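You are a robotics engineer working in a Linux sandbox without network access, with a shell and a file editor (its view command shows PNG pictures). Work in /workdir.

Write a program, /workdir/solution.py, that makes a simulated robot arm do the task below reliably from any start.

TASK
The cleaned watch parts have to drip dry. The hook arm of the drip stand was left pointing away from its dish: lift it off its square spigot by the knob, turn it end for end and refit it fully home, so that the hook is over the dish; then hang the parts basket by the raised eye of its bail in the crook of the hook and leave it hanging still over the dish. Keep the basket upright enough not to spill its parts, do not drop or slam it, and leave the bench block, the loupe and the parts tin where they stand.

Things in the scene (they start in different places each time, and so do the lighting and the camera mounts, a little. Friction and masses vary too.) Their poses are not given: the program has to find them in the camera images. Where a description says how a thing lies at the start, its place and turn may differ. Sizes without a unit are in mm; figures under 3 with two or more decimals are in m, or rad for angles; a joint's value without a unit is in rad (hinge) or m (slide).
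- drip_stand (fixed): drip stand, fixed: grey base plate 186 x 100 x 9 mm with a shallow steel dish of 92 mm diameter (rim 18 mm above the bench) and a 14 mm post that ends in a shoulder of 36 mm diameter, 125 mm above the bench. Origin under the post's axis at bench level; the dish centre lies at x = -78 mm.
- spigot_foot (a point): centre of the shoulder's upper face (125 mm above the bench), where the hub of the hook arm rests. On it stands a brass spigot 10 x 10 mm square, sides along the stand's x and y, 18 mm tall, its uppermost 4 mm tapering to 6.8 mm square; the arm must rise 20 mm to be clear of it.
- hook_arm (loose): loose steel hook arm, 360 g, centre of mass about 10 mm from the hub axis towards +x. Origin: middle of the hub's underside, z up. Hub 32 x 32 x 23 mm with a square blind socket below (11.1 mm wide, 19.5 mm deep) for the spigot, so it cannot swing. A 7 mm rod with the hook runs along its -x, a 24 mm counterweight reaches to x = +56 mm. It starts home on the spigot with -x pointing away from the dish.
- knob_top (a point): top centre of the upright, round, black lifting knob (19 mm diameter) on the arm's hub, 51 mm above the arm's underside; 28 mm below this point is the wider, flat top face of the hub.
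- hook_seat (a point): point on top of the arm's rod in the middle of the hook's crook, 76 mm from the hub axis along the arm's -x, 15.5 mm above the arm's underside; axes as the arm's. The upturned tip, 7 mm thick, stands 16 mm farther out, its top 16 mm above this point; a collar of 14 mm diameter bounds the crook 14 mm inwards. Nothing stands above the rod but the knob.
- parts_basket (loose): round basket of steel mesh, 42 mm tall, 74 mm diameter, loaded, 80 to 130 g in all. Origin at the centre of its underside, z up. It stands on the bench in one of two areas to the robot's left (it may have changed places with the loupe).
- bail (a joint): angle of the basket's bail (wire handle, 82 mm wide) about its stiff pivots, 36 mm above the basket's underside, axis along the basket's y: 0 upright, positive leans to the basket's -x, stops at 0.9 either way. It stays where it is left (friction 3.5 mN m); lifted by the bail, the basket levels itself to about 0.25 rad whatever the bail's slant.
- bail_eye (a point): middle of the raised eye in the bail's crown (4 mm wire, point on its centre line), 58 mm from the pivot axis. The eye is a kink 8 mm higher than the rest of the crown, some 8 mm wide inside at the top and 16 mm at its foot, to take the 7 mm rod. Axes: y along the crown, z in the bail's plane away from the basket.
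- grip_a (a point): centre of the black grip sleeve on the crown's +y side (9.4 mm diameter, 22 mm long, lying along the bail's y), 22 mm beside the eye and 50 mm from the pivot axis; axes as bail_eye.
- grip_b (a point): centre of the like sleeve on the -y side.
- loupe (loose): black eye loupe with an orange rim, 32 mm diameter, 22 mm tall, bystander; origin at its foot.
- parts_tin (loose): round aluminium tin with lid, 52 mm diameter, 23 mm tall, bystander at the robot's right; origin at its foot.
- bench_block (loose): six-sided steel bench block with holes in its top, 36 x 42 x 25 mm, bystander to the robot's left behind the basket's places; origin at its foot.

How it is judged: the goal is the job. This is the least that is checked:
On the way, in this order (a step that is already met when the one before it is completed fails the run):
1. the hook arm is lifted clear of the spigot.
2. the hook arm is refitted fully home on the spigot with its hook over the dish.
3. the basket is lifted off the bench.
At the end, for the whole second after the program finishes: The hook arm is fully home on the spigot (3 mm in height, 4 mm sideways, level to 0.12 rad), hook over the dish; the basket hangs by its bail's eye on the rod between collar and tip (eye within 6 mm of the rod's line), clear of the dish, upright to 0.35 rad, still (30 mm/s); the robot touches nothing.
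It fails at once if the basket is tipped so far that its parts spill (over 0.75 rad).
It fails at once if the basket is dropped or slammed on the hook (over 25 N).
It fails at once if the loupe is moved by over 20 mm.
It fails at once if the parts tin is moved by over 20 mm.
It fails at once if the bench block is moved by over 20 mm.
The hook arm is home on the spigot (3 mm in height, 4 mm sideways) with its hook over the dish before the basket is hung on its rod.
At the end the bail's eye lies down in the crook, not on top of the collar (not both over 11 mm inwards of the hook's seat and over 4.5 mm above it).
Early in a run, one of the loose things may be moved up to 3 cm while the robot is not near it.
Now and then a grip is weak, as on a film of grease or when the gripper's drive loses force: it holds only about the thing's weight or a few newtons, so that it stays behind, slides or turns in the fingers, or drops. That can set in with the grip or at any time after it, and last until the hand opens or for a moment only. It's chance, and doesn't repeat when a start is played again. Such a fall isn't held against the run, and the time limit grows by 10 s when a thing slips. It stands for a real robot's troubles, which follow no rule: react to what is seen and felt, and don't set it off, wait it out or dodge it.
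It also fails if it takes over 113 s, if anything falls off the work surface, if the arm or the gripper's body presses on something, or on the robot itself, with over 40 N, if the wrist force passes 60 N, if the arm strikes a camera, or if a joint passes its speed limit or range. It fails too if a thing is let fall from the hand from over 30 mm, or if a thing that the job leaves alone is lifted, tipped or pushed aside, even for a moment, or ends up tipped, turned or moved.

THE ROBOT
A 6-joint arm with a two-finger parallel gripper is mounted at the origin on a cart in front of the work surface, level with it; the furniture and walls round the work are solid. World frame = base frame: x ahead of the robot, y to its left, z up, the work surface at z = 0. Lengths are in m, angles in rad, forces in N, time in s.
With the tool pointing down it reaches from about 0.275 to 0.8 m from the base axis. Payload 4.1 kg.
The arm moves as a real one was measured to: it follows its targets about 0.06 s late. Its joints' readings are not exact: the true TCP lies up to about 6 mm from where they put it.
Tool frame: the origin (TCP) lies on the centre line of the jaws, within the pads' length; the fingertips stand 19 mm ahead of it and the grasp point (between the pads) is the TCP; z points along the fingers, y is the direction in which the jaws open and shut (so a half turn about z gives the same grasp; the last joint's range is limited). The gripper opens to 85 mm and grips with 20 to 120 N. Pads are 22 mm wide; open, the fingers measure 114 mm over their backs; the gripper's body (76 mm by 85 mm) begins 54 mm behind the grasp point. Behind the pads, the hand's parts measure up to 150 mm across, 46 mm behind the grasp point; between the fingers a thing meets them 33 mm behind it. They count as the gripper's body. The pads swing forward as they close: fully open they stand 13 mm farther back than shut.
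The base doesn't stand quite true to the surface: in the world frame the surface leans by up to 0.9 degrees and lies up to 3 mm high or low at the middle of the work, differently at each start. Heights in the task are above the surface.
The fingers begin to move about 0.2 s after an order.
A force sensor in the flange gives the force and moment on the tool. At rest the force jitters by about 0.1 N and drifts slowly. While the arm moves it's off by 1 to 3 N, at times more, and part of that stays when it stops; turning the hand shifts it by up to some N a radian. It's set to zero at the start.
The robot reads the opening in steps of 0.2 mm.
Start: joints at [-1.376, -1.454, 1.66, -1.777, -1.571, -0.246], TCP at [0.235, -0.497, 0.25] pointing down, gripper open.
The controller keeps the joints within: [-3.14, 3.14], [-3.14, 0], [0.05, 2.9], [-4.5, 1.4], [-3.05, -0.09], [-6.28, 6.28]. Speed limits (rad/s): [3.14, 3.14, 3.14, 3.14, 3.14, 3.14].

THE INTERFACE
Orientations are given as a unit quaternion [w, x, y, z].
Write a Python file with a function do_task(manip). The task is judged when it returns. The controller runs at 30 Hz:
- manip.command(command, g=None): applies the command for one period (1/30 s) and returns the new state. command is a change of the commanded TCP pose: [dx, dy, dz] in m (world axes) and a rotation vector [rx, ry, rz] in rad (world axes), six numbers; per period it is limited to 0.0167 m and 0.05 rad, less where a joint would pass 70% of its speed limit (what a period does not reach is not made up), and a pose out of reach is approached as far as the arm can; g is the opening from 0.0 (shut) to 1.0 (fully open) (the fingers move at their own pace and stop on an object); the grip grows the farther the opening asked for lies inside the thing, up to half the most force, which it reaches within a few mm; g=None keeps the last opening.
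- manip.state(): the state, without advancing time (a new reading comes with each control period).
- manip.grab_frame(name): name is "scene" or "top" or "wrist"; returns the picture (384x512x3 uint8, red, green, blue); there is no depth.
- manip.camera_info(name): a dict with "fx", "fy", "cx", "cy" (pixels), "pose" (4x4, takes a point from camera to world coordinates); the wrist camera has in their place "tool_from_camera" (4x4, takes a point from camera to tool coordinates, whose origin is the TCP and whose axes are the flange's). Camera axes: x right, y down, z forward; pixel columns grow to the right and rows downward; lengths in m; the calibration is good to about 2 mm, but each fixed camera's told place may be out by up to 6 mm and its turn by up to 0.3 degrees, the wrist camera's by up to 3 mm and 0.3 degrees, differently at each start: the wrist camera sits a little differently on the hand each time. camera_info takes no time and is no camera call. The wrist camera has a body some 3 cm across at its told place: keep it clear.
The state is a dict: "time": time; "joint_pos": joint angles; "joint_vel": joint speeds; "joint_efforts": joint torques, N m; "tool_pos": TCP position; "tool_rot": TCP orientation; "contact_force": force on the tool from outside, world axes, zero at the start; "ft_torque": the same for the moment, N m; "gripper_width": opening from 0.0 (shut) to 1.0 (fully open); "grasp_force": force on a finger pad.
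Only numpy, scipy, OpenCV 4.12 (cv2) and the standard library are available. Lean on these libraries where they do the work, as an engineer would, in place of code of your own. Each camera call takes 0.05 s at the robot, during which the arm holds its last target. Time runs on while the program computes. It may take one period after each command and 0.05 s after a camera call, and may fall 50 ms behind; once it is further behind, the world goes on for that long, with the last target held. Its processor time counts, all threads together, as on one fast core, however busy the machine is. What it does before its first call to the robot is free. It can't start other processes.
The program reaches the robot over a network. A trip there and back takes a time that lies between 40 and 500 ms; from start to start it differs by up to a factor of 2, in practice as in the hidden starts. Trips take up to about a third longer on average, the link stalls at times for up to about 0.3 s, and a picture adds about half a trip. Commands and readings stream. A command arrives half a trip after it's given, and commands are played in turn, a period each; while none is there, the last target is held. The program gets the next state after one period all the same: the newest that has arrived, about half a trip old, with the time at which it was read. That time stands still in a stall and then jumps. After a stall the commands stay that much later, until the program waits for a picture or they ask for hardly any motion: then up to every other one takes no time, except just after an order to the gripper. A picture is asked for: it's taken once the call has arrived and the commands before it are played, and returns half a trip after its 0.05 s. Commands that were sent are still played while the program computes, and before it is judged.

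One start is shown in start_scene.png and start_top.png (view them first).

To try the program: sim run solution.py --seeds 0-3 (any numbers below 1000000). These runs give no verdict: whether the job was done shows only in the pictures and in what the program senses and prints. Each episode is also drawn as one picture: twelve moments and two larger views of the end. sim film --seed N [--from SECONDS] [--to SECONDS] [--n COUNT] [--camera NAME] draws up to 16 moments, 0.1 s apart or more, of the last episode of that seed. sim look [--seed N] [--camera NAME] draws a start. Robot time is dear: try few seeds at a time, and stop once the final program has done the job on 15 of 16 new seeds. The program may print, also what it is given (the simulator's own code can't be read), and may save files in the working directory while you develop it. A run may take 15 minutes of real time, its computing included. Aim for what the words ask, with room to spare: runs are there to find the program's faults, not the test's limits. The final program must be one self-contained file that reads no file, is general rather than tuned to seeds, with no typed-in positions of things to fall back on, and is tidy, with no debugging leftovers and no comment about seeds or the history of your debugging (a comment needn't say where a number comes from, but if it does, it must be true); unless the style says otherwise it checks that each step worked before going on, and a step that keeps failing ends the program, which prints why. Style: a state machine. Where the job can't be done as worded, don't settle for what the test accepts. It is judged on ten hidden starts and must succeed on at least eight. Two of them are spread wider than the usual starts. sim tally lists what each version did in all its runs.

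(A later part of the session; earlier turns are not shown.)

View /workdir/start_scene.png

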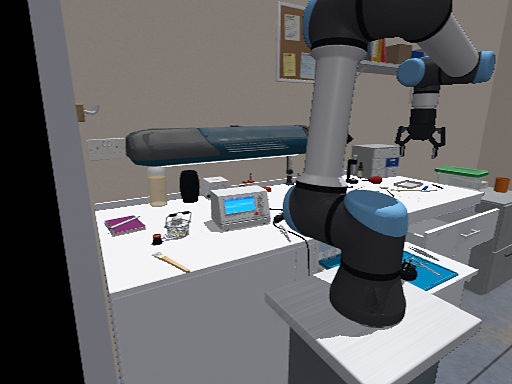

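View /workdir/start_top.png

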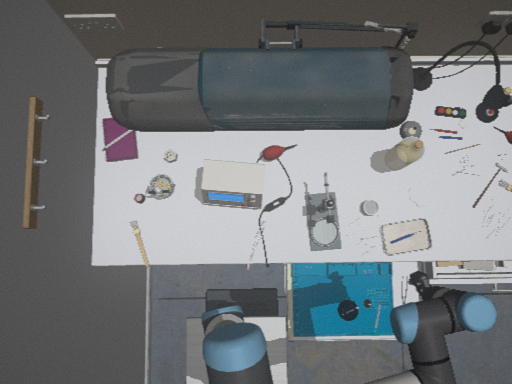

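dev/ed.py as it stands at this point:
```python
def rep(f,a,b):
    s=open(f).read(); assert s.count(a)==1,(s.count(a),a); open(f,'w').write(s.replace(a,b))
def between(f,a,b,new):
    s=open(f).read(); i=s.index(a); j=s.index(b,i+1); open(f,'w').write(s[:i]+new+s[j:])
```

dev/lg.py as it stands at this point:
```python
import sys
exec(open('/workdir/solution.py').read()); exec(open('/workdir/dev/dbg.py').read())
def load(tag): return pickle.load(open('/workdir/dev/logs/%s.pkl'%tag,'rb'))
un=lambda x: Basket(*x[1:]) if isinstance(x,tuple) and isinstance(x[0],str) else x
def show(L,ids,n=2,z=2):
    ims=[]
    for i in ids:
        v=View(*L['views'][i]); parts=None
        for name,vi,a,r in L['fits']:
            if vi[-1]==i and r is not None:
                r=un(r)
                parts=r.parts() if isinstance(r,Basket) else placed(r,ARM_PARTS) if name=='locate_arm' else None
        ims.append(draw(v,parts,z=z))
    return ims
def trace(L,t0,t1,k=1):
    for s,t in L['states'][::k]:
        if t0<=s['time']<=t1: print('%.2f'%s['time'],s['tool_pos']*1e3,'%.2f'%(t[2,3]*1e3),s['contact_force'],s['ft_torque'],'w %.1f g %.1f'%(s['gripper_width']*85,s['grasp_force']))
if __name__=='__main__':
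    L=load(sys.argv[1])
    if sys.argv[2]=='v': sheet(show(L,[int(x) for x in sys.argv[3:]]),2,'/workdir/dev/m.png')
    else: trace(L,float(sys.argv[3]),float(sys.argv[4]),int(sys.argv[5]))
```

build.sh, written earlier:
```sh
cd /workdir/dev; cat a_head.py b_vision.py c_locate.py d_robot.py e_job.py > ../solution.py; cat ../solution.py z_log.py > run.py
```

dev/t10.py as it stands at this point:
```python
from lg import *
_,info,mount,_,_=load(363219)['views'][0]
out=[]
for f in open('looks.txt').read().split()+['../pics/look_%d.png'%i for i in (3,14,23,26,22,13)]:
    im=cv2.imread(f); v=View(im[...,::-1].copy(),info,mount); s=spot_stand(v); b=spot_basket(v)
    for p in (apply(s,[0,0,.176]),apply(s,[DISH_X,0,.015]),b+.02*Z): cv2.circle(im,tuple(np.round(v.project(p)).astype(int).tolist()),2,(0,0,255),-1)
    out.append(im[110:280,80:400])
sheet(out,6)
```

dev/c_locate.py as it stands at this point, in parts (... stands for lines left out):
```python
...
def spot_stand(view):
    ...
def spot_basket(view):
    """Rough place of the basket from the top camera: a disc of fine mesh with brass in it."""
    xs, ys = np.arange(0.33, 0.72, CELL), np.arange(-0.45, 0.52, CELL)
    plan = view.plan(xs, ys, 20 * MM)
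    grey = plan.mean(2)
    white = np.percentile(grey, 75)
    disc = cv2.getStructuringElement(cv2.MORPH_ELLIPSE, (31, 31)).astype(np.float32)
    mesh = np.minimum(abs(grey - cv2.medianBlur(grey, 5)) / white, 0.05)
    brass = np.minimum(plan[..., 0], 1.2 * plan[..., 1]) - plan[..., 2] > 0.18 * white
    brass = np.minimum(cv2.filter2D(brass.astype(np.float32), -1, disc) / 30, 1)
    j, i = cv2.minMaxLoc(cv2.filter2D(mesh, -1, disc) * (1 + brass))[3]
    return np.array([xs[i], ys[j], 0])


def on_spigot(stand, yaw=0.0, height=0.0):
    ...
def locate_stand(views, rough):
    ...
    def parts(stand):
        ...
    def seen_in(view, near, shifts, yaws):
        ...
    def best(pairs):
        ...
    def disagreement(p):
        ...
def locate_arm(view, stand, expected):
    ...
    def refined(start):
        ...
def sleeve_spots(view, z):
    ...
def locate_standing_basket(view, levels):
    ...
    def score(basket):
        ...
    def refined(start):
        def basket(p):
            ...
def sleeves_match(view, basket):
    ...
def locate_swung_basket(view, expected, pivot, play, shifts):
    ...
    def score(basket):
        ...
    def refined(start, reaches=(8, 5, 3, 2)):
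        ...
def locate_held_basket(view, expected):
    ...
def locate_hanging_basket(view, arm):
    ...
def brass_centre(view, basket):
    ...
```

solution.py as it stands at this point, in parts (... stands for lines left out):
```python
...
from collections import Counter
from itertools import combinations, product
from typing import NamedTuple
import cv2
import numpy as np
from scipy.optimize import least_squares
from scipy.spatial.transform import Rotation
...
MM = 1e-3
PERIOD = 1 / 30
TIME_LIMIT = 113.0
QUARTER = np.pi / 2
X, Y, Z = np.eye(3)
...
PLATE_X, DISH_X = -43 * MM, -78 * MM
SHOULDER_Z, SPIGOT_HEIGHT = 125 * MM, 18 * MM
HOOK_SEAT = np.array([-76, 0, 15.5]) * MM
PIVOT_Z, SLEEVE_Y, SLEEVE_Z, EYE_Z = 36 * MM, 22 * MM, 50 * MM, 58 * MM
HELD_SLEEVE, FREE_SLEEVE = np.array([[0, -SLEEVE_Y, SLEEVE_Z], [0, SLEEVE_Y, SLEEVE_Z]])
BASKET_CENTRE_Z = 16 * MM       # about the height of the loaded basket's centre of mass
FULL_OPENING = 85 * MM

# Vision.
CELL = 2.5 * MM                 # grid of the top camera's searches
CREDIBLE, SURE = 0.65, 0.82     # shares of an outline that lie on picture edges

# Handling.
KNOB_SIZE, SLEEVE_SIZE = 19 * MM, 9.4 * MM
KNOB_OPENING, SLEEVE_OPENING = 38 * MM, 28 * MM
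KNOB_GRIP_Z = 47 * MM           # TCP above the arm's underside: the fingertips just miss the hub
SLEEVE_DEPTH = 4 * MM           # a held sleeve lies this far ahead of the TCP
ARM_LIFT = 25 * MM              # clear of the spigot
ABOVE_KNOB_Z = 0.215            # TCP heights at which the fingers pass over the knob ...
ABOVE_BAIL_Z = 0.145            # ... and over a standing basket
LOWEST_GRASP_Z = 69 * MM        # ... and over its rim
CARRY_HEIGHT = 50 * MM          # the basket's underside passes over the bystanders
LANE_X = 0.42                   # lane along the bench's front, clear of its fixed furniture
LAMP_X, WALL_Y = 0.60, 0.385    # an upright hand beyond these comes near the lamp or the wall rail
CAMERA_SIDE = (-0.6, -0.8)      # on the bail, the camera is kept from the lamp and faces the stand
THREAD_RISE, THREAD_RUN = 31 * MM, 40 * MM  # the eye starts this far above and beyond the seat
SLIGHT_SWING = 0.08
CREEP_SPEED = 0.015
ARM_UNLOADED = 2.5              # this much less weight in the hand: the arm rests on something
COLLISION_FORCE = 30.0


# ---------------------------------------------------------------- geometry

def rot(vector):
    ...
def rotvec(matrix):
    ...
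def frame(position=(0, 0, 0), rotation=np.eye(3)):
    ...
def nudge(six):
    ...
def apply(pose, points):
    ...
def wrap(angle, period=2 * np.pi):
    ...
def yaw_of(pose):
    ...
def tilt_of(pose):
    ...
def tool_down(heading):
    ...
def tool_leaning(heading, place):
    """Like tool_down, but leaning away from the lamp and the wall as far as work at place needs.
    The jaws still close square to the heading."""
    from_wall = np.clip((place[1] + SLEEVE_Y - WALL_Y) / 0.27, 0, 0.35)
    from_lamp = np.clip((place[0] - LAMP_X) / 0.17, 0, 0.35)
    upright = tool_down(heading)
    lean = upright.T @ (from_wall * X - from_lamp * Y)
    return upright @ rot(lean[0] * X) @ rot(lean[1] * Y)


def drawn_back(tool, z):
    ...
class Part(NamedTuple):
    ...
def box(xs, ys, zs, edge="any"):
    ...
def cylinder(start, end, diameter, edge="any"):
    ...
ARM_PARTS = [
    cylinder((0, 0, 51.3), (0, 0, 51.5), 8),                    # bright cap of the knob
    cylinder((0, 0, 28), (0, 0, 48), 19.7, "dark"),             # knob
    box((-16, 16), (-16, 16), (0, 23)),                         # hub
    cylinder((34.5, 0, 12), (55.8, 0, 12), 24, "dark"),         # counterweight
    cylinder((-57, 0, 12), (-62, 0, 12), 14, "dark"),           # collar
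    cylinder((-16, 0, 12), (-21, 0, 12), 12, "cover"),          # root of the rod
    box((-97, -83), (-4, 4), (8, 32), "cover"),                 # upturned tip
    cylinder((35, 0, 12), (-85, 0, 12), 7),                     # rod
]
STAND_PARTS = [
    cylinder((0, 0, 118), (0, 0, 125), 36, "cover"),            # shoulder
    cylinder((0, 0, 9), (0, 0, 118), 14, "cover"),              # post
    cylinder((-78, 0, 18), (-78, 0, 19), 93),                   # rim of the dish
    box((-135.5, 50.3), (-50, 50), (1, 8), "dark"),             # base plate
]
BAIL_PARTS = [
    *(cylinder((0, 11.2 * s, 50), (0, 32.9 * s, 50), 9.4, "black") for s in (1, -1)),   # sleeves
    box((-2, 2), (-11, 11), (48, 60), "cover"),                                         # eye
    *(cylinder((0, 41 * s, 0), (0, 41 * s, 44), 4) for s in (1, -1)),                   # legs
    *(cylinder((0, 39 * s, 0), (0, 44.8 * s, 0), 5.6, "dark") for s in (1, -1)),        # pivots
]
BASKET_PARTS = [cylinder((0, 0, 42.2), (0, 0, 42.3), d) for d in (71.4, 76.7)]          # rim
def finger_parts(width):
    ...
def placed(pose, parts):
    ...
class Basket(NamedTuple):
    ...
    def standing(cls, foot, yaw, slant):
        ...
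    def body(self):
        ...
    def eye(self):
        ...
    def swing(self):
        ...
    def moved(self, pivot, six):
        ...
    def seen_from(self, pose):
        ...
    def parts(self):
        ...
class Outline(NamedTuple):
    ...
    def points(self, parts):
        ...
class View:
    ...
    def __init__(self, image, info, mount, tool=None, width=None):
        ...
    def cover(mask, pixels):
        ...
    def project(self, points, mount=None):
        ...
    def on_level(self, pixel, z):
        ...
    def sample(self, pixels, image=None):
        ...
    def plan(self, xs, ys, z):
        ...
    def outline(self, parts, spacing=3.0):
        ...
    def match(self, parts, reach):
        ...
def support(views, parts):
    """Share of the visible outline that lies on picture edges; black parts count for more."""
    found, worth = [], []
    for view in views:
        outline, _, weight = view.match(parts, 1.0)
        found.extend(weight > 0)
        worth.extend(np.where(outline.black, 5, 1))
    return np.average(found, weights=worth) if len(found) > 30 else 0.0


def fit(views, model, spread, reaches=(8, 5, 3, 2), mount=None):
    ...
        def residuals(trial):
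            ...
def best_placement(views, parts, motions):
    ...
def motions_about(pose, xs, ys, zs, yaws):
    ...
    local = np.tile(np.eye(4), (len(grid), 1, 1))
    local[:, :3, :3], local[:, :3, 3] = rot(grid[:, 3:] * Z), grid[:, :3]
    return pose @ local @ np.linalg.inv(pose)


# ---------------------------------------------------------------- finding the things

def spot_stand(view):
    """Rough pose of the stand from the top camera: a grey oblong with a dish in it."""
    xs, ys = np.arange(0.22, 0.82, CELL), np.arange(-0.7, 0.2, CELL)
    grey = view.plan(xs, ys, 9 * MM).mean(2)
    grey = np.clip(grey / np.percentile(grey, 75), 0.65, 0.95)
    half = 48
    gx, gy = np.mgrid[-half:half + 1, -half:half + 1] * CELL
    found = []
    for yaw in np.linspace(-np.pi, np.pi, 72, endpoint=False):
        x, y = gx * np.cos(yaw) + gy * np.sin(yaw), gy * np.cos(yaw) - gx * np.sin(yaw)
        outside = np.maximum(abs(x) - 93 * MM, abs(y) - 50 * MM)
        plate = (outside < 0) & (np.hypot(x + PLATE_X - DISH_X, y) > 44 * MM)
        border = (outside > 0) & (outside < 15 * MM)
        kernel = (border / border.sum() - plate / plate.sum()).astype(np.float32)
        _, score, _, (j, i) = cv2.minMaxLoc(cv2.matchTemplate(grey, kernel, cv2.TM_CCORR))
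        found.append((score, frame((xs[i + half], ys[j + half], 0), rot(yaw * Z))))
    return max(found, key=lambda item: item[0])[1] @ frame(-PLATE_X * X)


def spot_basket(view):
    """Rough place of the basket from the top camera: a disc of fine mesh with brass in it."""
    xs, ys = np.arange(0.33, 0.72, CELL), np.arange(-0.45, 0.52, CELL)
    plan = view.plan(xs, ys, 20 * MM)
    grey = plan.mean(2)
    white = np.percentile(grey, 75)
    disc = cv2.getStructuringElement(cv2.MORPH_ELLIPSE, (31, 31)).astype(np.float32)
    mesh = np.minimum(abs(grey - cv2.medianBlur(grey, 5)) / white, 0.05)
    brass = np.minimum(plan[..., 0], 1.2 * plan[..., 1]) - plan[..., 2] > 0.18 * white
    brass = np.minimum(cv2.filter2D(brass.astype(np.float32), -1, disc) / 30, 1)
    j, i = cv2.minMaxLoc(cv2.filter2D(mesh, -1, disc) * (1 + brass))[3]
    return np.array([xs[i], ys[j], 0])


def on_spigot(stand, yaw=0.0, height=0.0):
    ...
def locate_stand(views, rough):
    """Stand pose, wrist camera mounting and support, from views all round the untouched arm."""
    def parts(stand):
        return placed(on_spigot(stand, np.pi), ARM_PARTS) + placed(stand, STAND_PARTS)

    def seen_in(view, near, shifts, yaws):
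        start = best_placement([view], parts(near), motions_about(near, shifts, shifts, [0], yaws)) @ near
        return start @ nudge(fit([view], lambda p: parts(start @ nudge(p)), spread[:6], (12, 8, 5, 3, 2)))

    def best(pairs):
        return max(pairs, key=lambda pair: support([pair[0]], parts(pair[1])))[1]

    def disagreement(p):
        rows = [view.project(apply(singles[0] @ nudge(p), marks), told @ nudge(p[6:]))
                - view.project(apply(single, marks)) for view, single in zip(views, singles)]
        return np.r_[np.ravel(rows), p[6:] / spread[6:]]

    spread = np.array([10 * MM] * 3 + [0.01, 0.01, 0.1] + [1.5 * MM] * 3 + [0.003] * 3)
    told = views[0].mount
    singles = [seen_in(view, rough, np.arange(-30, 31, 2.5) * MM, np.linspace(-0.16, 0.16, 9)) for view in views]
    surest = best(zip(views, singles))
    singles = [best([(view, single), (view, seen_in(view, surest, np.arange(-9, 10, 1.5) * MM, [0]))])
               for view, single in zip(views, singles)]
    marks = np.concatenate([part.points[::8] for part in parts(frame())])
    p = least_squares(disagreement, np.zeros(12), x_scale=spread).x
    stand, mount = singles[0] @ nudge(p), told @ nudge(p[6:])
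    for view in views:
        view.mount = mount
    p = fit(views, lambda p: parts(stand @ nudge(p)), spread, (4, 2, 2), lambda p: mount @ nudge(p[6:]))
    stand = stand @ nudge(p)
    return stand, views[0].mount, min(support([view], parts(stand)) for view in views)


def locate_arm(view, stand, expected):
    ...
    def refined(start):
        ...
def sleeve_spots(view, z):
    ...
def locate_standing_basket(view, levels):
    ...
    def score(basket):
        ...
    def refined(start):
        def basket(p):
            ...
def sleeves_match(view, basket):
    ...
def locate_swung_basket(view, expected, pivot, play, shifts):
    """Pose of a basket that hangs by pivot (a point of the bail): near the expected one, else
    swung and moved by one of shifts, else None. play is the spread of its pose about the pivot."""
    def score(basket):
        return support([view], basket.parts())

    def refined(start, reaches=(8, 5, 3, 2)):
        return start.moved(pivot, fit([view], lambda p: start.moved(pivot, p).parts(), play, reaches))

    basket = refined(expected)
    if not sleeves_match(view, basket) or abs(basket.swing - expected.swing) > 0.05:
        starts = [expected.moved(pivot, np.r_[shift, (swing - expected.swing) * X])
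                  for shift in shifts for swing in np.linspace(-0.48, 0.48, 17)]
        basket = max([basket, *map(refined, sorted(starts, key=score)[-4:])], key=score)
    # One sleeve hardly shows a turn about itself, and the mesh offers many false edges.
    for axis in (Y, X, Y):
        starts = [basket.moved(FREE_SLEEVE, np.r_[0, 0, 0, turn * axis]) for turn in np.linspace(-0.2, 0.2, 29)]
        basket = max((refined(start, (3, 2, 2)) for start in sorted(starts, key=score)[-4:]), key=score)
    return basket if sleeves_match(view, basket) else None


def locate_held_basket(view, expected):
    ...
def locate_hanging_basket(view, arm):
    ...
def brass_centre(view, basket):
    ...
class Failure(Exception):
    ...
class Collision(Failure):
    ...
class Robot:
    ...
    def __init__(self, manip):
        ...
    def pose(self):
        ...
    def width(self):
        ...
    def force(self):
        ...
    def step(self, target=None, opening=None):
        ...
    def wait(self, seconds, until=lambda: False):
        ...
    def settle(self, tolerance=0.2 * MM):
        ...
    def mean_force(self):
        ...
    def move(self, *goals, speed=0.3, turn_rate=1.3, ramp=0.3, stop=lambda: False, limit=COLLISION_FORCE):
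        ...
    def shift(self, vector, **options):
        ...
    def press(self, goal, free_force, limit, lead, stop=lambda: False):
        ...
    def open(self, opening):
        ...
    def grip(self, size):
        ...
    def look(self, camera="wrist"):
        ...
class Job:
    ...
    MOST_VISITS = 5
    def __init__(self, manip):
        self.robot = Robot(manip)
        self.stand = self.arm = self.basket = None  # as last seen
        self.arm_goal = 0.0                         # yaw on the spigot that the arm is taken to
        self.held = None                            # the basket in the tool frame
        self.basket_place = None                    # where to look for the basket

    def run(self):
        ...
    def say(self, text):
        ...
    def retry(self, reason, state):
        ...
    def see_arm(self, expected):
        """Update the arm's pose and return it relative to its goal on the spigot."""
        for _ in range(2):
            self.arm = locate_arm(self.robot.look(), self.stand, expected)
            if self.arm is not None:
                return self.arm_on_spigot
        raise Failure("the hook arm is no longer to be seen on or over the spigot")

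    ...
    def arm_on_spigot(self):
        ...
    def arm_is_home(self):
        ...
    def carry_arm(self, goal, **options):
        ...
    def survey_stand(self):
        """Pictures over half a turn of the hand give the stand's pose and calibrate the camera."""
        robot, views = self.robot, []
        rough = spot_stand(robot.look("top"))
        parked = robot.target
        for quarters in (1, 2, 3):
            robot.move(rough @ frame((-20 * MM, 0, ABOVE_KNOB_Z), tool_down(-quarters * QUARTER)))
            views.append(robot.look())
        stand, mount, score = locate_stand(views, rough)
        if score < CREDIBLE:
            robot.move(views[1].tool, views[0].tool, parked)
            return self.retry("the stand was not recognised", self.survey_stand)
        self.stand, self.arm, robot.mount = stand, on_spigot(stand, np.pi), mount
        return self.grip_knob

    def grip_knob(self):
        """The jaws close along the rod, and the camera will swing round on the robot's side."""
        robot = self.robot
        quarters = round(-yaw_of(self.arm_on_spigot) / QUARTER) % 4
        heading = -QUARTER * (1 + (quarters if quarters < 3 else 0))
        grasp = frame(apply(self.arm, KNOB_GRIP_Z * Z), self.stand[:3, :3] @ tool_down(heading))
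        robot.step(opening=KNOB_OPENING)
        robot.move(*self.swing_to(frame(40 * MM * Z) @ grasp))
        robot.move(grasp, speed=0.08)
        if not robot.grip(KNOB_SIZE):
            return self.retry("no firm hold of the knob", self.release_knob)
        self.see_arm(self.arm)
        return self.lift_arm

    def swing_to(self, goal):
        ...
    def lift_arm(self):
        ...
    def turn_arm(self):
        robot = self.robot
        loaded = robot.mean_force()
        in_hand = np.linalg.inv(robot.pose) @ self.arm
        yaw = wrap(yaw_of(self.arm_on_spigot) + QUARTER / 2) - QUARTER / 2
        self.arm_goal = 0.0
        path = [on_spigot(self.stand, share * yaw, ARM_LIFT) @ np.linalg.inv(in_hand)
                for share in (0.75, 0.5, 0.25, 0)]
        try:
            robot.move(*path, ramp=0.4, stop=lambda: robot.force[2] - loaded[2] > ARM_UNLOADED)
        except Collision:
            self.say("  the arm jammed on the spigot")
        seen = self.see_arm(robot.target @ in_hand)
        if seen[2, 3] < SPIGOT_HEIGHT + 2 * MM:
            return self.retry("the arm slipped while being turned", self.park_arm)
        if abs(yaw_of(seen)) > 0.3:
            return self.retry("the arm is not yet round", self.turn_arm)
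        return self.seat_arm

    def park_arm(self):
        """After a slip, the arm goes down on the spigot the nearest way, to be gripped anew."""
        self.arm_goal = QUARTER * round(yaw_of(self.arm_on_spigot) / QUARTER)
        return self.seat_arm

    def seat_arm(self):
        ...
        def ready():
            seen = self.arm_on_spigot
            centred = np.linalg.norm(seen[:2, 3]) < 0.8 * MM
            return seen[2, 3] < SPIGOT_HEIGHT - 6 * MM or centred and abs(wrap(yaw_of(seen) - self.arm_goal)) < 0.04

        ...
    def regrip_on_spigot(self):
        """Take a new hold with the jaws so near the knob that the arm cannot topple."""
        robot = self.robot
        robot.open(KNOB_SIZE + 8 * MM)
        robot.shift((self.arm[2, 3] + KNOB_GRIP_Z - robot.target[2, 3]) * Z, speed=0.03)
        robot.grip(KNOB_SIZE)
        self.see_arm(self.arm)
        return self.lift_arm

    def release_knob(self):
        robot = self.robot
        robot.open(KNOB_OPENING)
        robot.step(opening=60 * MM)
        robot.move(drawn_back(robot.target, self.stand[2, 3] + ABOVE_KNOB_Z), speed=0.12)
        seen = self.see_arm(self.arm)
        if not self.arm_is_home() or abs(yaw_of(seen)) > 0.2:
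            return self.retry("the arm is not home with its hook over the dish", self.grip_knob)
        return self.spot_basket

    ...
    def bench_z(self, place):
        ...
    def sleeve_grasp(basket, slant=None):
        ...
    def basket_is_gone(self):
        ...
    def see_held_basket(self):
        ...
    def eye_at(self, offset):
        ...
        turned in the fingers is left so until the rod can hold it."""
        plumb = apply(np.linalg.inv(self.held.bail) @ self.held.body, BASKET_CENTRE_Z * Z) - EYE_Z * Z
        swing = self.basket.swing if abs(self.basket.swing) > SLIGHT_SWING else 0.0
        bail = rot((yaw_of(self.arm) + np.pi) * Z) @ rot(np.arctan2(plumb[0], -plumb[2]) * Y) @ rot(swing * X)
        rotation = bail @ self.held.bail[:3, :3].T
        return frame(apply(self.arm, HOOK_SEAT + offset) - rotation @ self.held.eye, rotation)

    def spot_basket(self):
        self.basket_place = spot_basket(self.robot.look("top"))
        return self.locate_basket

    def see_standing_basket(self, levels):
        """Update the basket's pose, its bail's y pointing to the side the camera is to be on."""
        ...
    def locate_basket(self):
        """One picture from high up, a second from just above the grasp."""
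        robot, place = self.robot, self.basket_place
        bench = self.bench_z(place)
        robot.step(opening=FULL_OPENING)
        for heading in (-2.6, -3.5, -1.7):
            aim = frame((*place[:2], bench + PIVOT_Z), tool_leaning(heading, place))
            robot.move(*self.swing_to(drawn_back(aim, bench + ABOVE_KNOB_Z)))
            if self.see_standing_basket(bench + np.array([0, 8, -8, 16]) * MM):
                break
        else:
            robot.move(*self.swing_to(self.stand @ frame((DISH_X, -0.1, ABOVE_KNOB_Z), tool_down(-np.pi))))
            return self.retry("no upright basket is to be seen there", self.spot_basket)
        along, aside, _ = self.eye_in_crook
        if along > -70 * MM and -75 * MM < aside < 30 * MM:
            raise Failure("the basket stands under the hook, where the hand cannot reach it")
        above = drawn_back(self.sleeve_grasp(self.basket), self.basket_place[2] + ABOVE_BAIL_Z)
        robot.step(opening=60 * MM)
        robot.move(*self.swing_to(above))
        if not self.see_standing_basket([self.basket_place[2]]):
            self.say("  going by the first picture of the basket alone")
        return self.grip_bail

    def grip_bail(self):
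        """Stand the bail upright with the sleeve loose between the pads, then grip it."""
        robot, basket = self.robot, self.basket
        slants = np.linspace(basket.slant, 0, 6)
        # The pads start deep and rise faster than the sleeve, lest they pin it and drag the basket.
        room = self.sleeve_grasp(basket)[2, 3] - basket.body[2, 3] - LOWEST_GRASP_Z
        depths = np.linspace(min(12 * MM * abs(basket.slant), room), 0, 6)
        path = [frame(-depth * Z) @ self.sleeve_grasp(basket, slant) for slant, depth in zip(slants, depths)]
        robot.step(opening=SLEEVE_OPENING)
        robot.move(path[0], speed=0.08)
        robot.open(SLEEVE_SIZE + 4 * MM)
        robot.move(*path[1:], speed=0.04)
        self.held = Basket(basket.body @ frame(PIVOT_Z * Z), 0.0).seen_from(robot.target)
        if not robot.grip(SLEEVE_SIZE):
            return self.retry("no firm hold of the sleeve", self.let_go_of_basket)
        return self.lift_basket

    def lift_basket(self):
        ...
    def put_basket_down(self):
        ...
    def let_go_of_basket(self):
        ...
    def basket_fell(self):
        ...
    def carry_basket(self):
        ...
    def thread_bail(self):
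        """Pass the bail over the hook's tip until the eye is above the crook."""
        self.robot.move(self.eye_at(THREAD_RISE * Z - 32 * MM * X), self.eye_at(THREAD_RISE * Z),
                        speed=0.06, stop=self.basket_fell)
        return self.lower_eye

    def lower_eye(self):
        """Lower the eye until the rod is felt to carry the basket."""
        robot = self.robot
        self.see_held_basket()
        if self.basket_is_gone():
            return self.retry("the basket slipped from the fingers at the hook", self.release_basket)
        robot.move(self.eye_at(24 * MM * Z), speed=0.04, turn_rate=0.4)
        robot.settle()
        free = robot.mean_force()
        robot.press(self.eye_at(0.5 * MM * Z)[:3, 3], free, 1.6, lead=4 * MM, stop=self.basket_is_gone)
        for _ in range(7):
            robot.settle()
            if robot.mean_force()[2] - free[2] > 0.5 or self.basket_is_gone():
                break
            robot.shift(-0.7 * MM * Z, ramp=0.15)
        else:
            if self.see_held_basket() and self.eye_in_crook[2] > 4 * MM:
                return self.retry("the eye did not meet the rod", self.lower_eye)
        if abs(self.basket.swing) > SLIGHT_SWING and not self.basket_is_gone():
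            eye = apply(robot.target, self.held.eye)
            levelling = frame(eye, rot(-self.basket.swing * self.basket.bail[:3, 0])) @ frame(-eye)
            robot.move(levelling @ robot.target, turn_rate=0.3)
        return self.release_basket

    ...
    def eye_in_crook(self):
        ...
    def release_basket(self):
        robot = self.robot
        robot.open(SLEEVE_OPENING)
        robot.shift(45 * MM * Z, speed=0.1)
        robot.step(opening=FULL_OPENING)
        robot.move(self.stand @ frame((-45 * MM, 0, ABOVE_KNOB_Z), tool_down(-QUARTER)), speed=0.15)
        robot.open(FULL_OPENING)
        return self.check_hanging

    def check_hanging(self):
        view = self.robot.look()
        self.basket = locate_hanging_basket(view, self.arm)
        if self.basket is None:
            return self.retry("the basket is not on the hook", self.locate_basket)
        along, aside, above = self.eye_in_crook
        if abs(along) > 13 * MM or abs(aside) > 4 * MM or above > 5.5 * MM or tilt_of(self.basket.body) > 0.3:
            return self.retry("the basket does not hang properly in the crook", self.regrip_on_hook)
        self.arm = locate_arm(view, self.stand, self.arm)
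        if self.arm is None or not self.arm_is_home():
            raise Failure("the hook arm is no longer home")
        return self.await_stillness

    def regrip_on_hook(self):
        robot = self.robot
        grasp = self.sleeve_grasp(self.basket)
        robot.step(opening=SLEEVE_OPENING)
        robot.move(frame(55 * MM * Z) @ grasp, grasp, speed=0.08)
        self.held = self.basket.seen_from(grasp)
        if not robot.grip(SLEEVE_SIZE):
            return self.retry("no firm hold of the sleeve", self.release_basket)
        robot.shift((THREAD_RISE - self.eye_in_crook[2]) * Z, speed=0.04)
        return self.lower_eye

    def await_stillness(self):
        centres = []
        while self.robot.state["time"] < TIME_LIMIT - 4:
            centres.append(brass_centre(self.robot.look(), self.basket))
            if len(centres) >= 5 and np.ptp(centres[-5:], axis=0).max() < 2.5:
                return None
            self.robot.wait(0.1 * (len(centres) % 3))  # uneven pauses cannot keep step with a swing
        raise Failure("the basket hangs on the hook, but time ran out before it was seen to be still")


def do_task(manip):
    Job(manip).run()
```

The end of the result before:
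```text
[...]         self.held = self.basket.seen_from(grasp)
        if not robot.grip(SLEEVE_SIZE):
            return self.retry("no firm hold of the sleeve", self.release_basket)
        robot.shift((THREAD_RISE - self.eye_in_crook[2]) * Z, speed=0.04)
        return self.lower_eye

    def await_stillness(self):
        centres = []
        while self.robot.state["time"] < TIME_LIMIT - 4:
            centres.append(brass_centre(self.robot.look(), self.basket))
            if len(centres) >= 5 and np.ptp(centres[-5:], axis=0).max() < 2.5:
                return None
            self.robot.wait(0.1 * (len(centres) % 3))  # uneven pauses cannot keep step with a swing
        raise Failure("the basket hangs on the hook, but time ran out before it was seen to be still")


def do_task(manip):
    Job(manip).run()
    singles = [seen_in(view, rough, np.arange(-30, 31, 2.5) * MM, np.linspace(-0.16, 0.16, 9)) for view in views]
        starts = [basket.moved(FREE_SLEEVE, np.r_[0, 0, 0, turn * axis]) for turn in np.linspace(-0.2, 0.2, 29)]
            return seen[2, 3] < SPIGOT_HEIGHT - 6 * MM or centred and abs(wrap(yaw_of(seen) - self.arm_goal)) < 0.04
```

```bash
cd /workdir/dev; python3 - <<'E'
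from ed import *
f='e_job.py'
rep(f,"robot.move(*self.swing_to(drawn_back(aim, bench + ABOVE_KNOB_Z)))","robot.move(drawn_back(aim, bench + ABOVE_KNOB_Z))")
rep(f,"robot.move(*self.swing_to(self.stand @ frame((DISH_X, -0.1, ABOVE_KNOB_Z), tool_down(-np.pi))))","robot.move(self.stand @ frame((DISH_X, -0.1, ABOVE_KNOB_Z), tool_down(-np.pi)))")
rep(f,"robot.move(*self.swing_to(above))","robot.move(above)")
rep(f,"return it relative to its goal on the spigot","return it relative to home with the hook over the dish")
rep(f,'''        robot.step(opening=60 * MM)
        robot.move(drawn_back(robot.target, self.stand[2, 3] + ABOVE_KNOB_Z), speed=0.12)
''','''        robot.move(drawn_back(robot.target, self.stand[2, 3] + ABOVE_KNOB_Z), speed=0.12)
        robot.step(opening=FULL_OPENING)
        robot.shift(-25 * MM * self.stand[:3, 0], speed=0.12)
''')
between(f,"        try:\n            robot.move(*path","        return self.seat_arm",'''        try:
            stopped = not robot.move(*path, ramp=0.4, stop=lambda: robot.force[2] - loaded[2] > ARM_UNLOADED)
        except Collision:
            stopped = True
        seen = self.see_arm(robot.target @ in_hand)
        if seen[2, 3] < SPIGOT_HEIGHT + 2 * MM or (not stopped and abs(yaw_of(seen)) > 0.3):
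            return self.retry("the arm slipped while being turned", self.park_arm)
        if stopped:
            return self.retry("the turn was cut short", self.turn_arm)
''')
rep(f,"            return seen[2, 3] < SPIGOT_HEIGHT - 6 * MM or centred and abs(wrap(yaw_of(seen) - self.arm_goal)) < 0.04","            square = abs(wrap(yaw_of(seen) - self.arm_goal)) < 0.04\n            return seen[2, 3] < SPIGOT_HEIGHT - 6 * MM or (centred and square)")
rep(f,"        robot.grip(KNOB_SIZE)\n        self.see_arm",'''        if not robot.grip(KNOB_SIZE):
            return self.retry("no firm hold of the knob", self.regrip_on_spigot)
        self.see_arm''')
between(f,"        self.robot.move(self.eye_at(THREAD_RISE * Z - 32","        robot.move(self.eye_at(24",'''        self.robot.move(self.eye_at(THREAD_RISE * Z - 32 * MM * X), self.eye_at(THREAD_RISE * Z),
                        speed=0.06, stop=self.basket_fell)
        return self.check_over_crook

    def check_over_crook(self):
        if self.see_held_basket():
            return self.lower_eye
        if self.basket_is_gone():
            return self.retry("the basket slipped from the fingers at the hook", self.release_basket)
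        self.say("  the basket is felt but not recognised: going by its last picture")
        return self.lower_eye

    def lower_eye(self):
        """Lower the eye until the rod is felt to carry the basket; pressing on would rock the arm."""
        robot = self.robot
''')
rep(f,"self.eye_in_crook[2]) * Z, speed=0.04)\n        return self.lower_eye","self.eye_in_crook[2]) * Z, speed=0.04)\n        return self.check_over_crook")
between(f,"\n    def await_stillness","def do_task","\n\n")
rep(f,'''        return self.check_hanging

''','''        return self.await_stillness

    def await_stillness(self):
        hanging, centres = Basket(self.arm @ frame(HOOK_SEAT - EYE_Z * Z), 0.0), []
        while self.robot.state["time"] < TIME_LIMIT - 5:
            centres.append(brass_centre(self.robot.look(), hanging))
            if len(centres) >= 5 and np.ptp(centres[-5:], axis=0).max() < STILL_PIXELS:
                return self.check_hanging
            self.robot.wait(0.1 * (len(centres) % 3))  # uneven pauses cannot keep step with a swing
        raise Failure("time ran out before the basket was seen to be still")

''')
rep(f,'''no longer home")
        return self.await_stillness''','''no longer home")
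        self.say(f"  the eye is {np.linalg.norm([along, aside, above]) / MM:.1f} mm from the hook's seat, "
                 f"the basket tilts {tilt_of(self.basket.body):.2f} rad")
        return None''')
f='a_head.py'
rep(f,"0.60, 0.385","0.58, 0.385"); rep(f,"LAMP_X) / 0.17","LAMP_X) / 0.2")
rep(f,"picture edges\n","picture edges\nSTILL_PIXELS = 2.5              # a still basket moves less than this between pictures\n")
rep(f,"SLIGHT_SWING = 0.08\n","SLIGHT_SWING = 0.08             # a held bail that swings more has turned in the fingers\n")
f='c_locate.py'
rep(f,"    singles = [seen_in(view, rough, np.arange(-30, 31, 2.5) * MM, np.linspace(-0.16, 0.16, 9)) for view in views]","    singles = [seen_in(view, rough, np.arange(-30, 31, 2.5) * MM, np.linspace(-0.16, 0.16, 9))\n               for view in views]")
rep(f,"turn * axis]) for turn","turn * axis])\n                  for turn")
E
sh build.sh; cat > fin.sh <<'E'
cd /workdir; sim run solution.py --seeds $1 > dev/out.txt; cat dev/out.txt >> dev/final.txt; grep -vE ' s  [a-z_]+$|printed' dev/out.txt | sed 's/(forces.*limit)//'
E
sh fin.sh 5000-5003
```

```text
seed 5000: ran (53.81 s, 2.59 s of it while the program computed)
  peaks : {'wrist_N': 12.11, 'joint_speed': 0.4}
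      52.0 s    the eye is 2.2 mm from the hook's seat, the basket tilts 0.01 rad
      52.0 s  done: the basket hangs still on the hook, over the dish
seed 5001: ran (52.52 s, 2.74 s of it while the program computed)
  peaks : {'wrist_N': 11.32, 'joint_speed': 0.4}
      50.6 s    the eye is 1.8 mm from the hook's seat, the basket tilts 0.02 rad
      50.6 s  done: the basket hangs still on the hook, over the dish
seed 5002: ran (79.78 s, 2.85 s of it while the program computed)
  peaks : {'wrist_N': 4.07, 'joint_speed': 0.7}
      15.4 s    the stand was not recognised
      31.1 s    the stand was not recognised
      46.9 s    the stand was not recognised
      62.5 s    the stand was not recognised
      78.1 s    the stand was not recognised
      78.1 s  giving up in survey_stand: no success in 5 tries
seed 5003: ran (54.63 s, 2.55 s of it while the program computed)
  peaks : {'wrist_N': 13.91, 'joint_speed': 0.4}
      52.8 s    the eye is 1.2 mm from the hook's seat, the basket tilts 0.01 rad
      52.8 s  done: the basket hangs still on the hook, over the dish
seed 5000 drawn, picture: /workdir/pics/film_30_5000.png
seed 5001 drawn, picture: /workdir/pics/film_30_5001.png
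seed 5002 drawn, picture: /workdir/pics/film_30_5002.png
seed 5003 drawn, picture: /workdir/pics/film_30_5003.png
4 run
```

View /workdir/pics/film_30_5002.png

```bash
cd /workdir; f=$(sim look --seed 5002 --camera top | sed 's/picture: //'); echo $f >> dev/looks.txt; cd dev; python3 - $f <<'E'
from lg import *
_,info,mount,_,_=load(363219)['views'][0]
im=cv2.imread(sys.argv[1]); v=View(im[...,::-1].copy(),info,mount); s=spot_stand(v); print(s)
for p in (apply(s,[0,0,0]),apply(s,[DISH_X,0,.015])): cv2.circle(im,tuple(np.round(v.project(p)).astype(int).tolist()),2,(0,0,255),-1)
cv2.imwrite('m.png',cv2.resize(im,None,fx=2,fy=2))
E
```

View /workdir/dev/m.png

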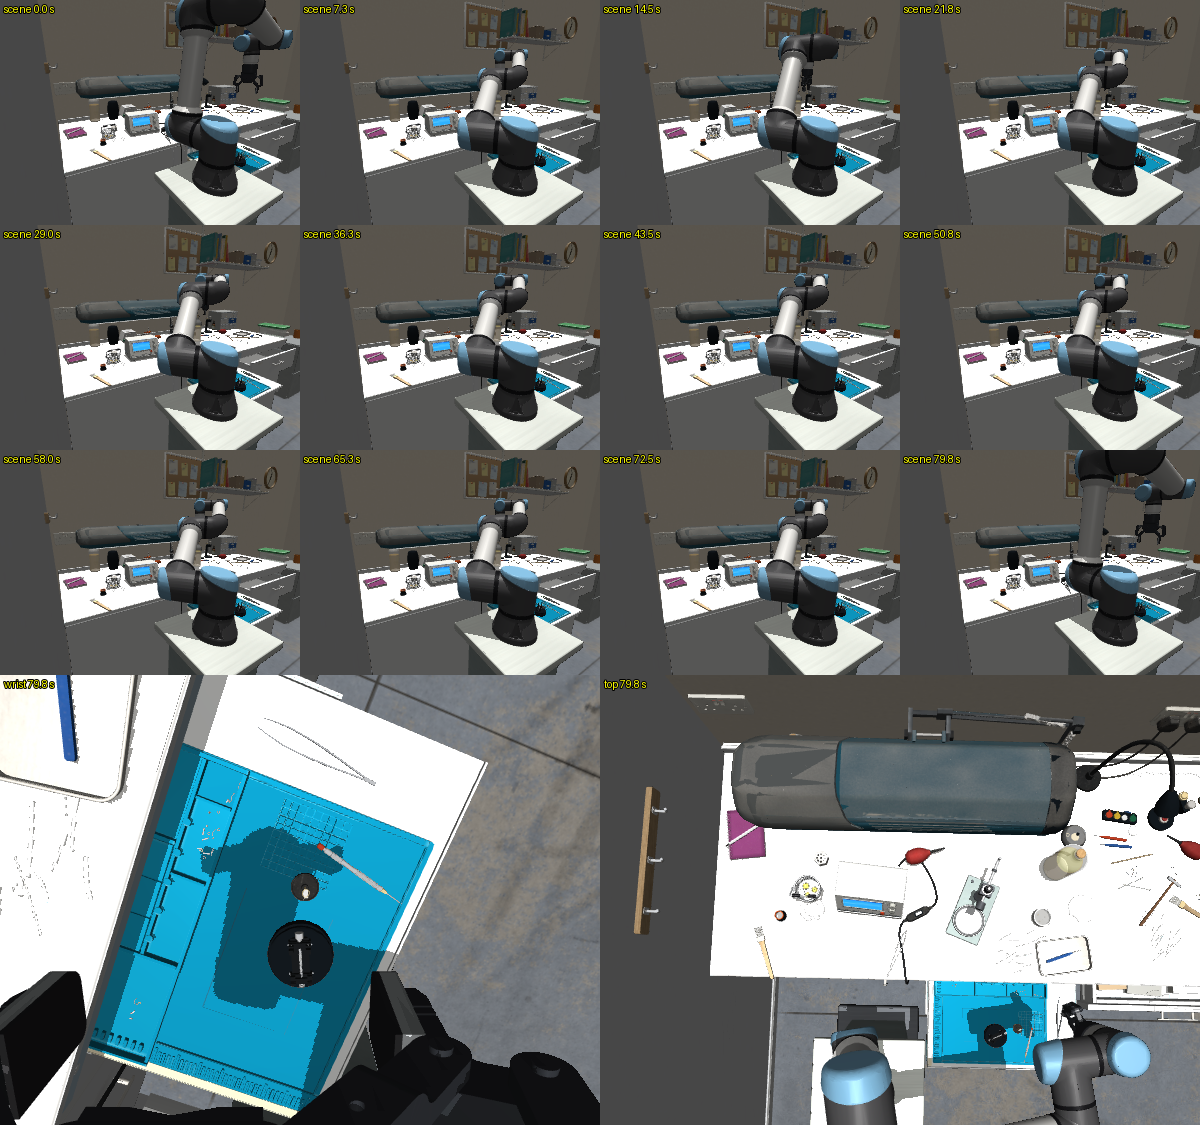

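```text
[[-0.71 -0.71  0.    0.63]
 [ 0.71 -0.71  0.   -0.54]
 [ 0.    0.    1.    0.  ]
 [ 0.    0.    0.    1.  ]]
```

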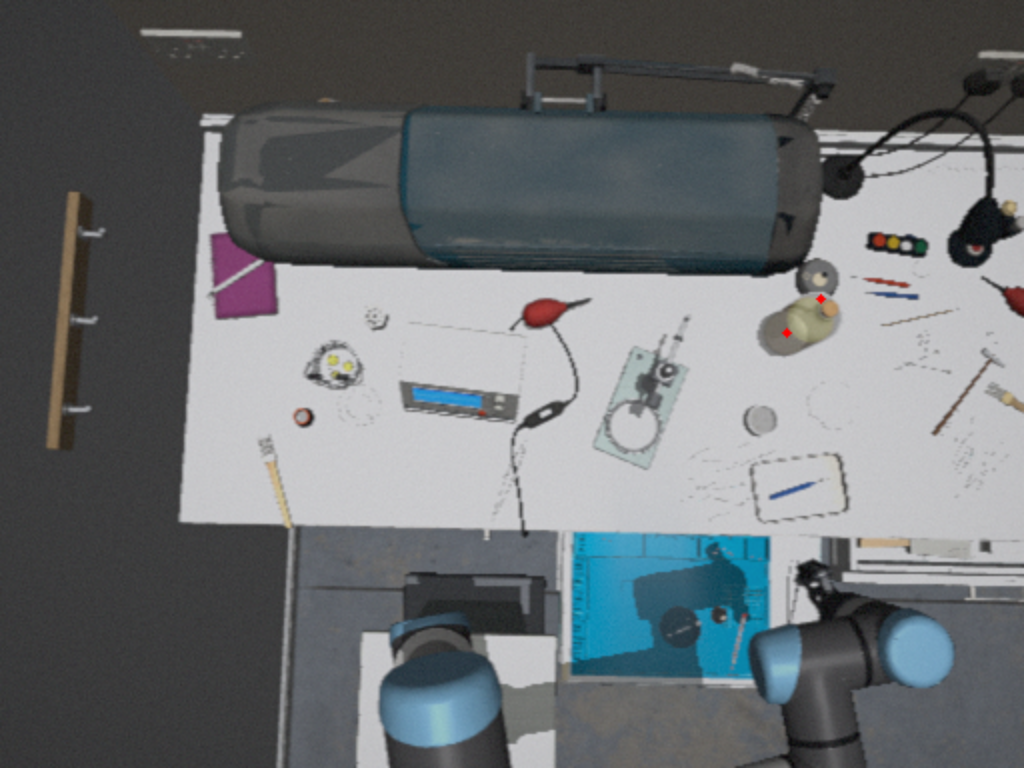

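```bash
cd /workdir/dev; python3 - <<'E'
from ed import *
between('c_locate.py',"def spot_stand","def spot_basket",'''def stand_template(yaw, half):
    """Weights for the edge directions of the plate's sides and the dish's rim, seen from above."""
    gx, gy = np.mgrid[-half:half + 1, -half:half + 1] * CELL
    turn = np.exp(1j * yaw)
    place = (gx + 1j * gy) / turn
    past_end, past_side = abs(place.real) - 93 * MM, abs(place.imag) - 50 * MM
    outward = turn * np.where(past_end > past_side, np.sign(place.real), 1j * np.sign(place.imag))
    from_dish = turn * (place + PLATE_X - DISH_X)
    sides, rim = (np.exp(-(miss / (3 * MM)) ** 2)
                  for miss in (np.maximum(past_end, past_side), abs(from_dish) - 43 * MM))
    sides, rim = sides / sides.sum(), rim / rim.sum()
    signed, unsigned = sides * outward, sides * outward ** 2 + rim * np.exp(2j * np.angle(from_dish))
    return np.dstack([signed.real, signed.imag, unsigned.real, unsigned.imag]).astype(np.float32)


def spot_stand(view, ruled_out):
    """Rough pose of the stand from the top camera, away from the poses that are ruled out.
    Only the directions of edges count, so that the exposure does not matter."""
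    xs, ys, half = np.arange(0.26, 0.76, CELL), np.arange(-0.64, 0.1, CELL), 44
    shade = np.log(view.plan(xs, ys, 9 * MM).mean(2) + 30)
    slope = cv2.Sobel(shade, -1, 0, 1) + 1j * cv2.Sobel(shade, -1, 1, 0)
    signed = slope / np.hypot(abs(slope), 0.08)
    edges = np.dstack([signed.real, signed.imag, (signed ** 2).real, (signed ** 2).imag]).astype(np.float32)
    centres = np.dstack(np.meshgrid(xs[half:-half], ys[half:-half], indexing="ij"))
    allowed = np.linalg.norm(centres, axis=2) < 0.75
    for pose in ruled_out:
        allowed &= np.linalg.norm(centres - apply(pose, PLATE_X * X)[:2], axis=2) > 20 * MM
    found = []
    for yaw in np.linspace(-np.pi, np.pi, 120, endpoint=False):
        scores = cv2.matchTemplate(edges, stand_template(yaw, half), cv2.TM_CCORR)
        _, score, _, (j, i) = cv2.minMaxLoc(scores * allowed)
        found.append((score, frame((*centres[i, j], 0), rot(yaw * Z))))
    return max(found, key=lambda item: item[0])[1] @ frame(-PLATE_X * X)


''')
f='e_job.py'
rep(f,'spot_stand(robot.look("top"))','spot_stand(robot.look("top"), self.ruled_out)')
rep(f,"            robot.move(views[1].tool","            self.ruled_out.append(rough)\n            robot.move(views[1].tool")
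rep(f,"# where to look for the basket\n","# where to look for the basket\n        self.ruled_out = []                         # poses at which the stand was sought in vain\n")
E
sh build.sh; cd ..; for s in $(seq 330 359); do sim look --seed $s --camera top; done | sed 's/picture: //' >> dev/looks.txt; cd dev
cat > t10.py <<'E'
import lg
src=open('/workdir/solution.py').read().replace("    return max(found, key=lambda item: item[0])[1] @ frame(-PLATE_X","    globals()['F']=found\n    return max(found, key=lambda item: item[0])[1] @ frame(-PLATE_X").replace("    j, i = cv2.minMaxLoc(cv2.filter2D(mesh","    globals()['B']=cv2.filter2D(mesh, -1, disc) * (1 + brass)\n    j, i = cv2.minMaxLoc(cv2.filter2D(mesh")
exec(src); import time
_,info,mount,_,_=lg.load(363219)['views'][0]
out=[];R=[]
for f in open('looks.txt').read().split()+['../pics/look_%d.png'%i for i in [*range(1,7),*range(9,27)]]:
    im=cv2.imread(f); v=View(im[...,::-1].copy(),info,mount); t=time.time(); s=spot_stand(v,[]); t=time.time()-t; b=spot_basket(v)
    best=max(x[0] for x in F); sec=max(x[0] for x in F if abs(wrap(yaw_of(x[1])-yaw_of(s)))>.3)
    _,bm,_,c=cv2.minMaxLoc(B); cv2.circle(B,c,32,0,-1)
    for p in (apply(s,[0,0,.176]),apply(s,[DISH_X,0,.015]),b+.02*Z): cv2.circle(im,tuple(np.round(v.project(p)).astype(int).tolist()),2,(0,0,255),-1)
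    out.append(cv2.resize(im[110:280,80:400],None,fx=1.5,fy=1.5)); R.append((best,best/sec,bm/B.max(),*s[:2,3],yaw_of(s),*b[:2],t))
R=np.array(R); print(len(R),R.min(0),R.max(0),R[30],np.sort(R[:,1])[:8],np.sort(R[:,2])[:8],sep='\n')
lg.sheet([out[i] for i in [30,*np.argsort(R[:,1])[:7],*np.argsort(R[:,2])[:8]]],4)
E
python3 t10.py
```

View /workdir/dev/m.png

```text
85
[ 1.93  1.05  1.49  0.45 -0.43 -0.42  0.4   0.07  0.76]
[ 2.51  1.56  2.73  0.61 -0.25  0.37  0.65  0.39  0.91]
[ 2.07  1.44  2.35  0.55 -0.29 -0.42  0.59  0.22  0.87]
[1.05 1.07 1.11 1.11 1.12 1.12 1.12 1.14]
[1.49 1.5  1.63 1.63 1.65 1.65 1.68 1.75]
```

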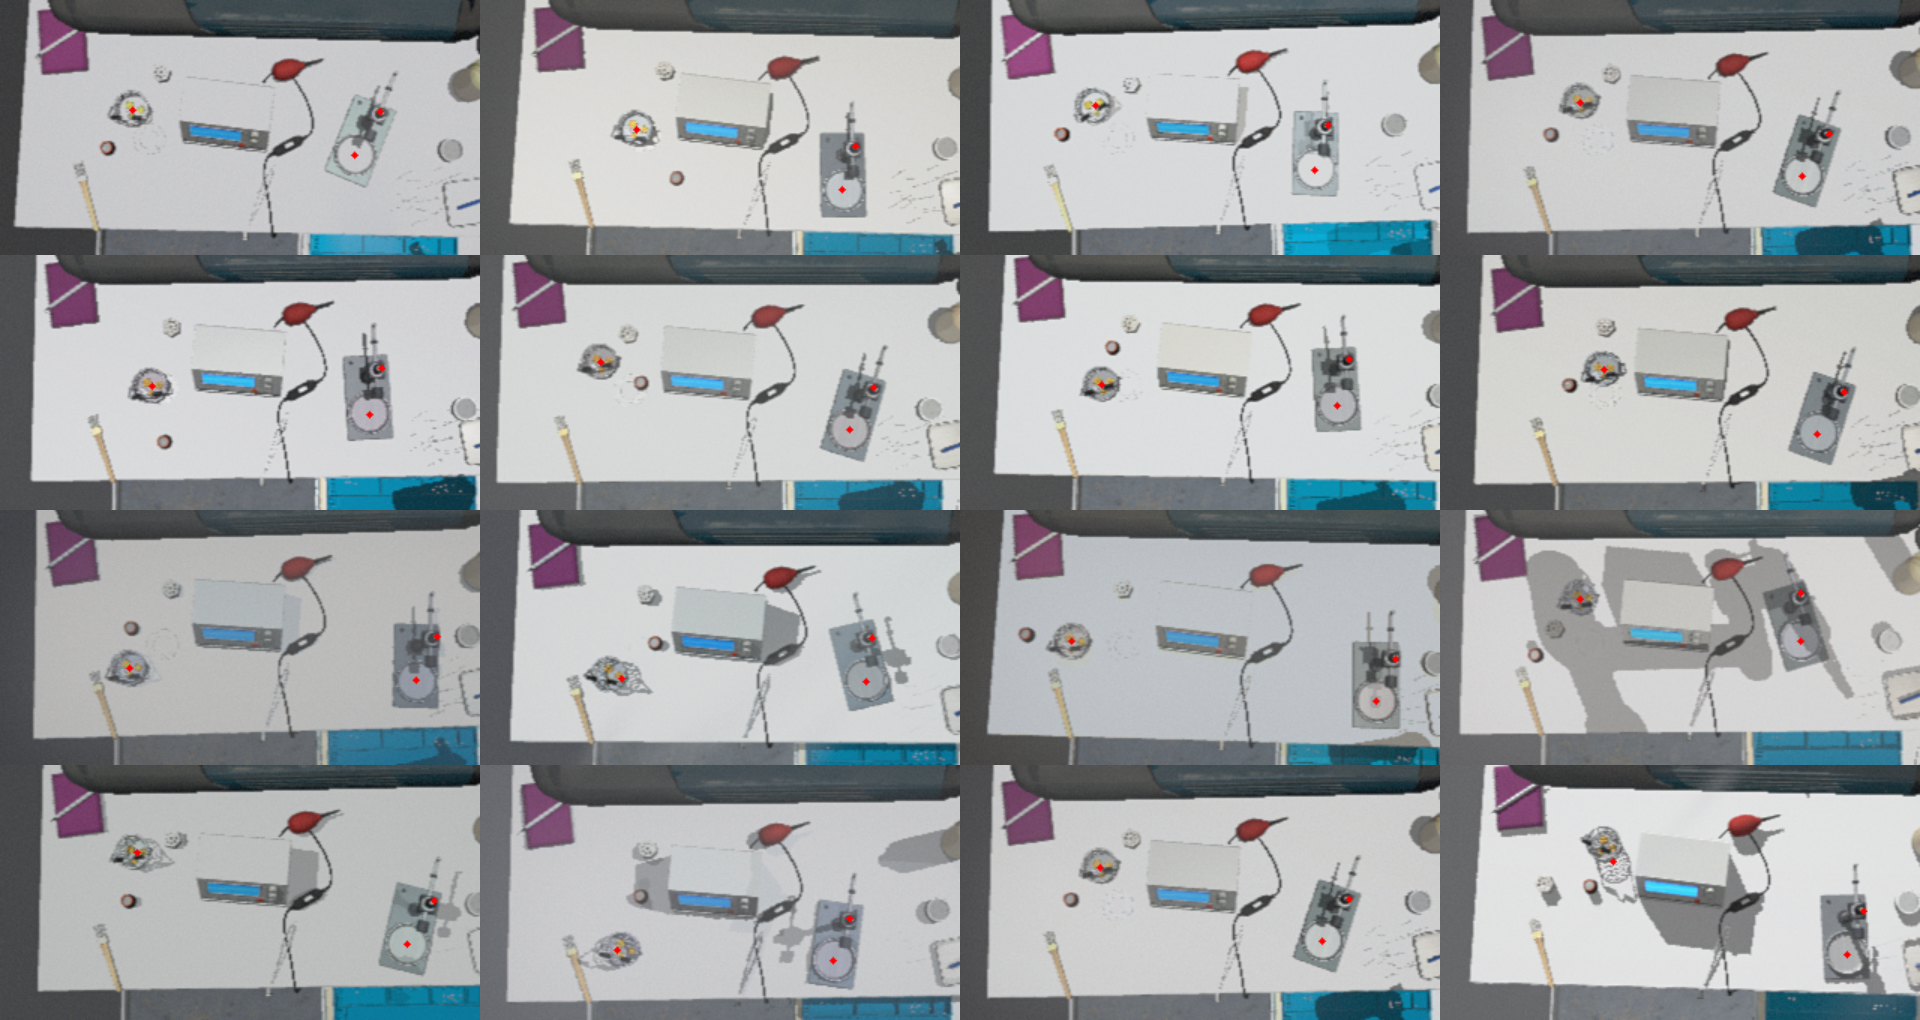

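```bash
cd /workdir/dev; python3 - <<'E'
from ed import *
between('c_locate.py',"    allowed = np.linalg","def spot_basket",'''    found = []
    for yaw in np.linspace(-np.pi, np.pi, 120, endpoint=False):
        allowed = np.linalg.norm(centres, axis=2) < 0.75
        for pose in ruled_out:
            if abs(wrap(yaw - yaw_of(pose))) < 0.5:
                allowed &= np.linalg.norm(centres - apply(pose, PLATE_X * X)[:2], axis=2) > 20 * MM
        scores = cv2.matchTemplate(edges, stand_template(yaw, half), cv2.TM_CCORR)
        _, score, _, (j, i) = cv2.minMaxLoc(scores * allowed)
        stand = frame((*centres[i, j], 0), rot(yaw * Z)) @ frame(-PLATE_X * X)
        knob = view.sample(view.project(apply(on_spigot(stand), ARM_PARTS[1].points))[None])
        found.append((score - np.percentile(knob, 25) / view.white, stand))
    return max(found, key=lambda item: item[0])[1]


''')
rep('c_locate.py',"Only the directions of edges count, so that the exposure does not matter.","It goes by the directions of edges and the black knob, so the exposure hardly matters.")
rep('c_locate.py',"cv2.filter2D(brass.astype(np.float32), -1, disc) / 30","cv2.boxFilter(brass.astype(np.float32), -1, (15, 15), normalize=False) / 30")
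rep('t10.py','''item[0])[1] @ frame(-PLATE_X","    globals()['F']=found\\n    return max(found, key=lambda item: item[0])[1] @ frame(-PLATE_X")''','''item[0])[1]\\n","    globals()['F']=found\\n    return max(found, key=lambda item: item[0])[1]\\n")''')
rep('t10.py',"lg.sheet(","print([(int(i),R[i,6:8]) for i in np.argsort(R[:,7])[:5]])\nlg.sheet(")
E
sh build.sh; python3 t10.py
```

```text
85
[ 1.47  1.33  1.49  0.45 -0.43 -0.42  0.4   0.07  0.88]
[ 2.16  2.85  2.73  0.61 -0.25  0.37  0.65  0.38  1.04]
[ 1.54  2.36  2.35  0.55 -0.29 -0.42  0.59  0.22  1.  ]
[1.33 1.34 1.39 1.42 1.43 1.43 1.44 1.49]
[1.49 1.63 1.65 1.65 1.68 1.76 1.86 1.89]
[(29, array([0.43, 0.07])), (59, array([0.46, 0.11])), (51, array([0.43, 0.12])), (37, array([0.48, 0.14])), (36, array([0.64, 0.15]))]
```

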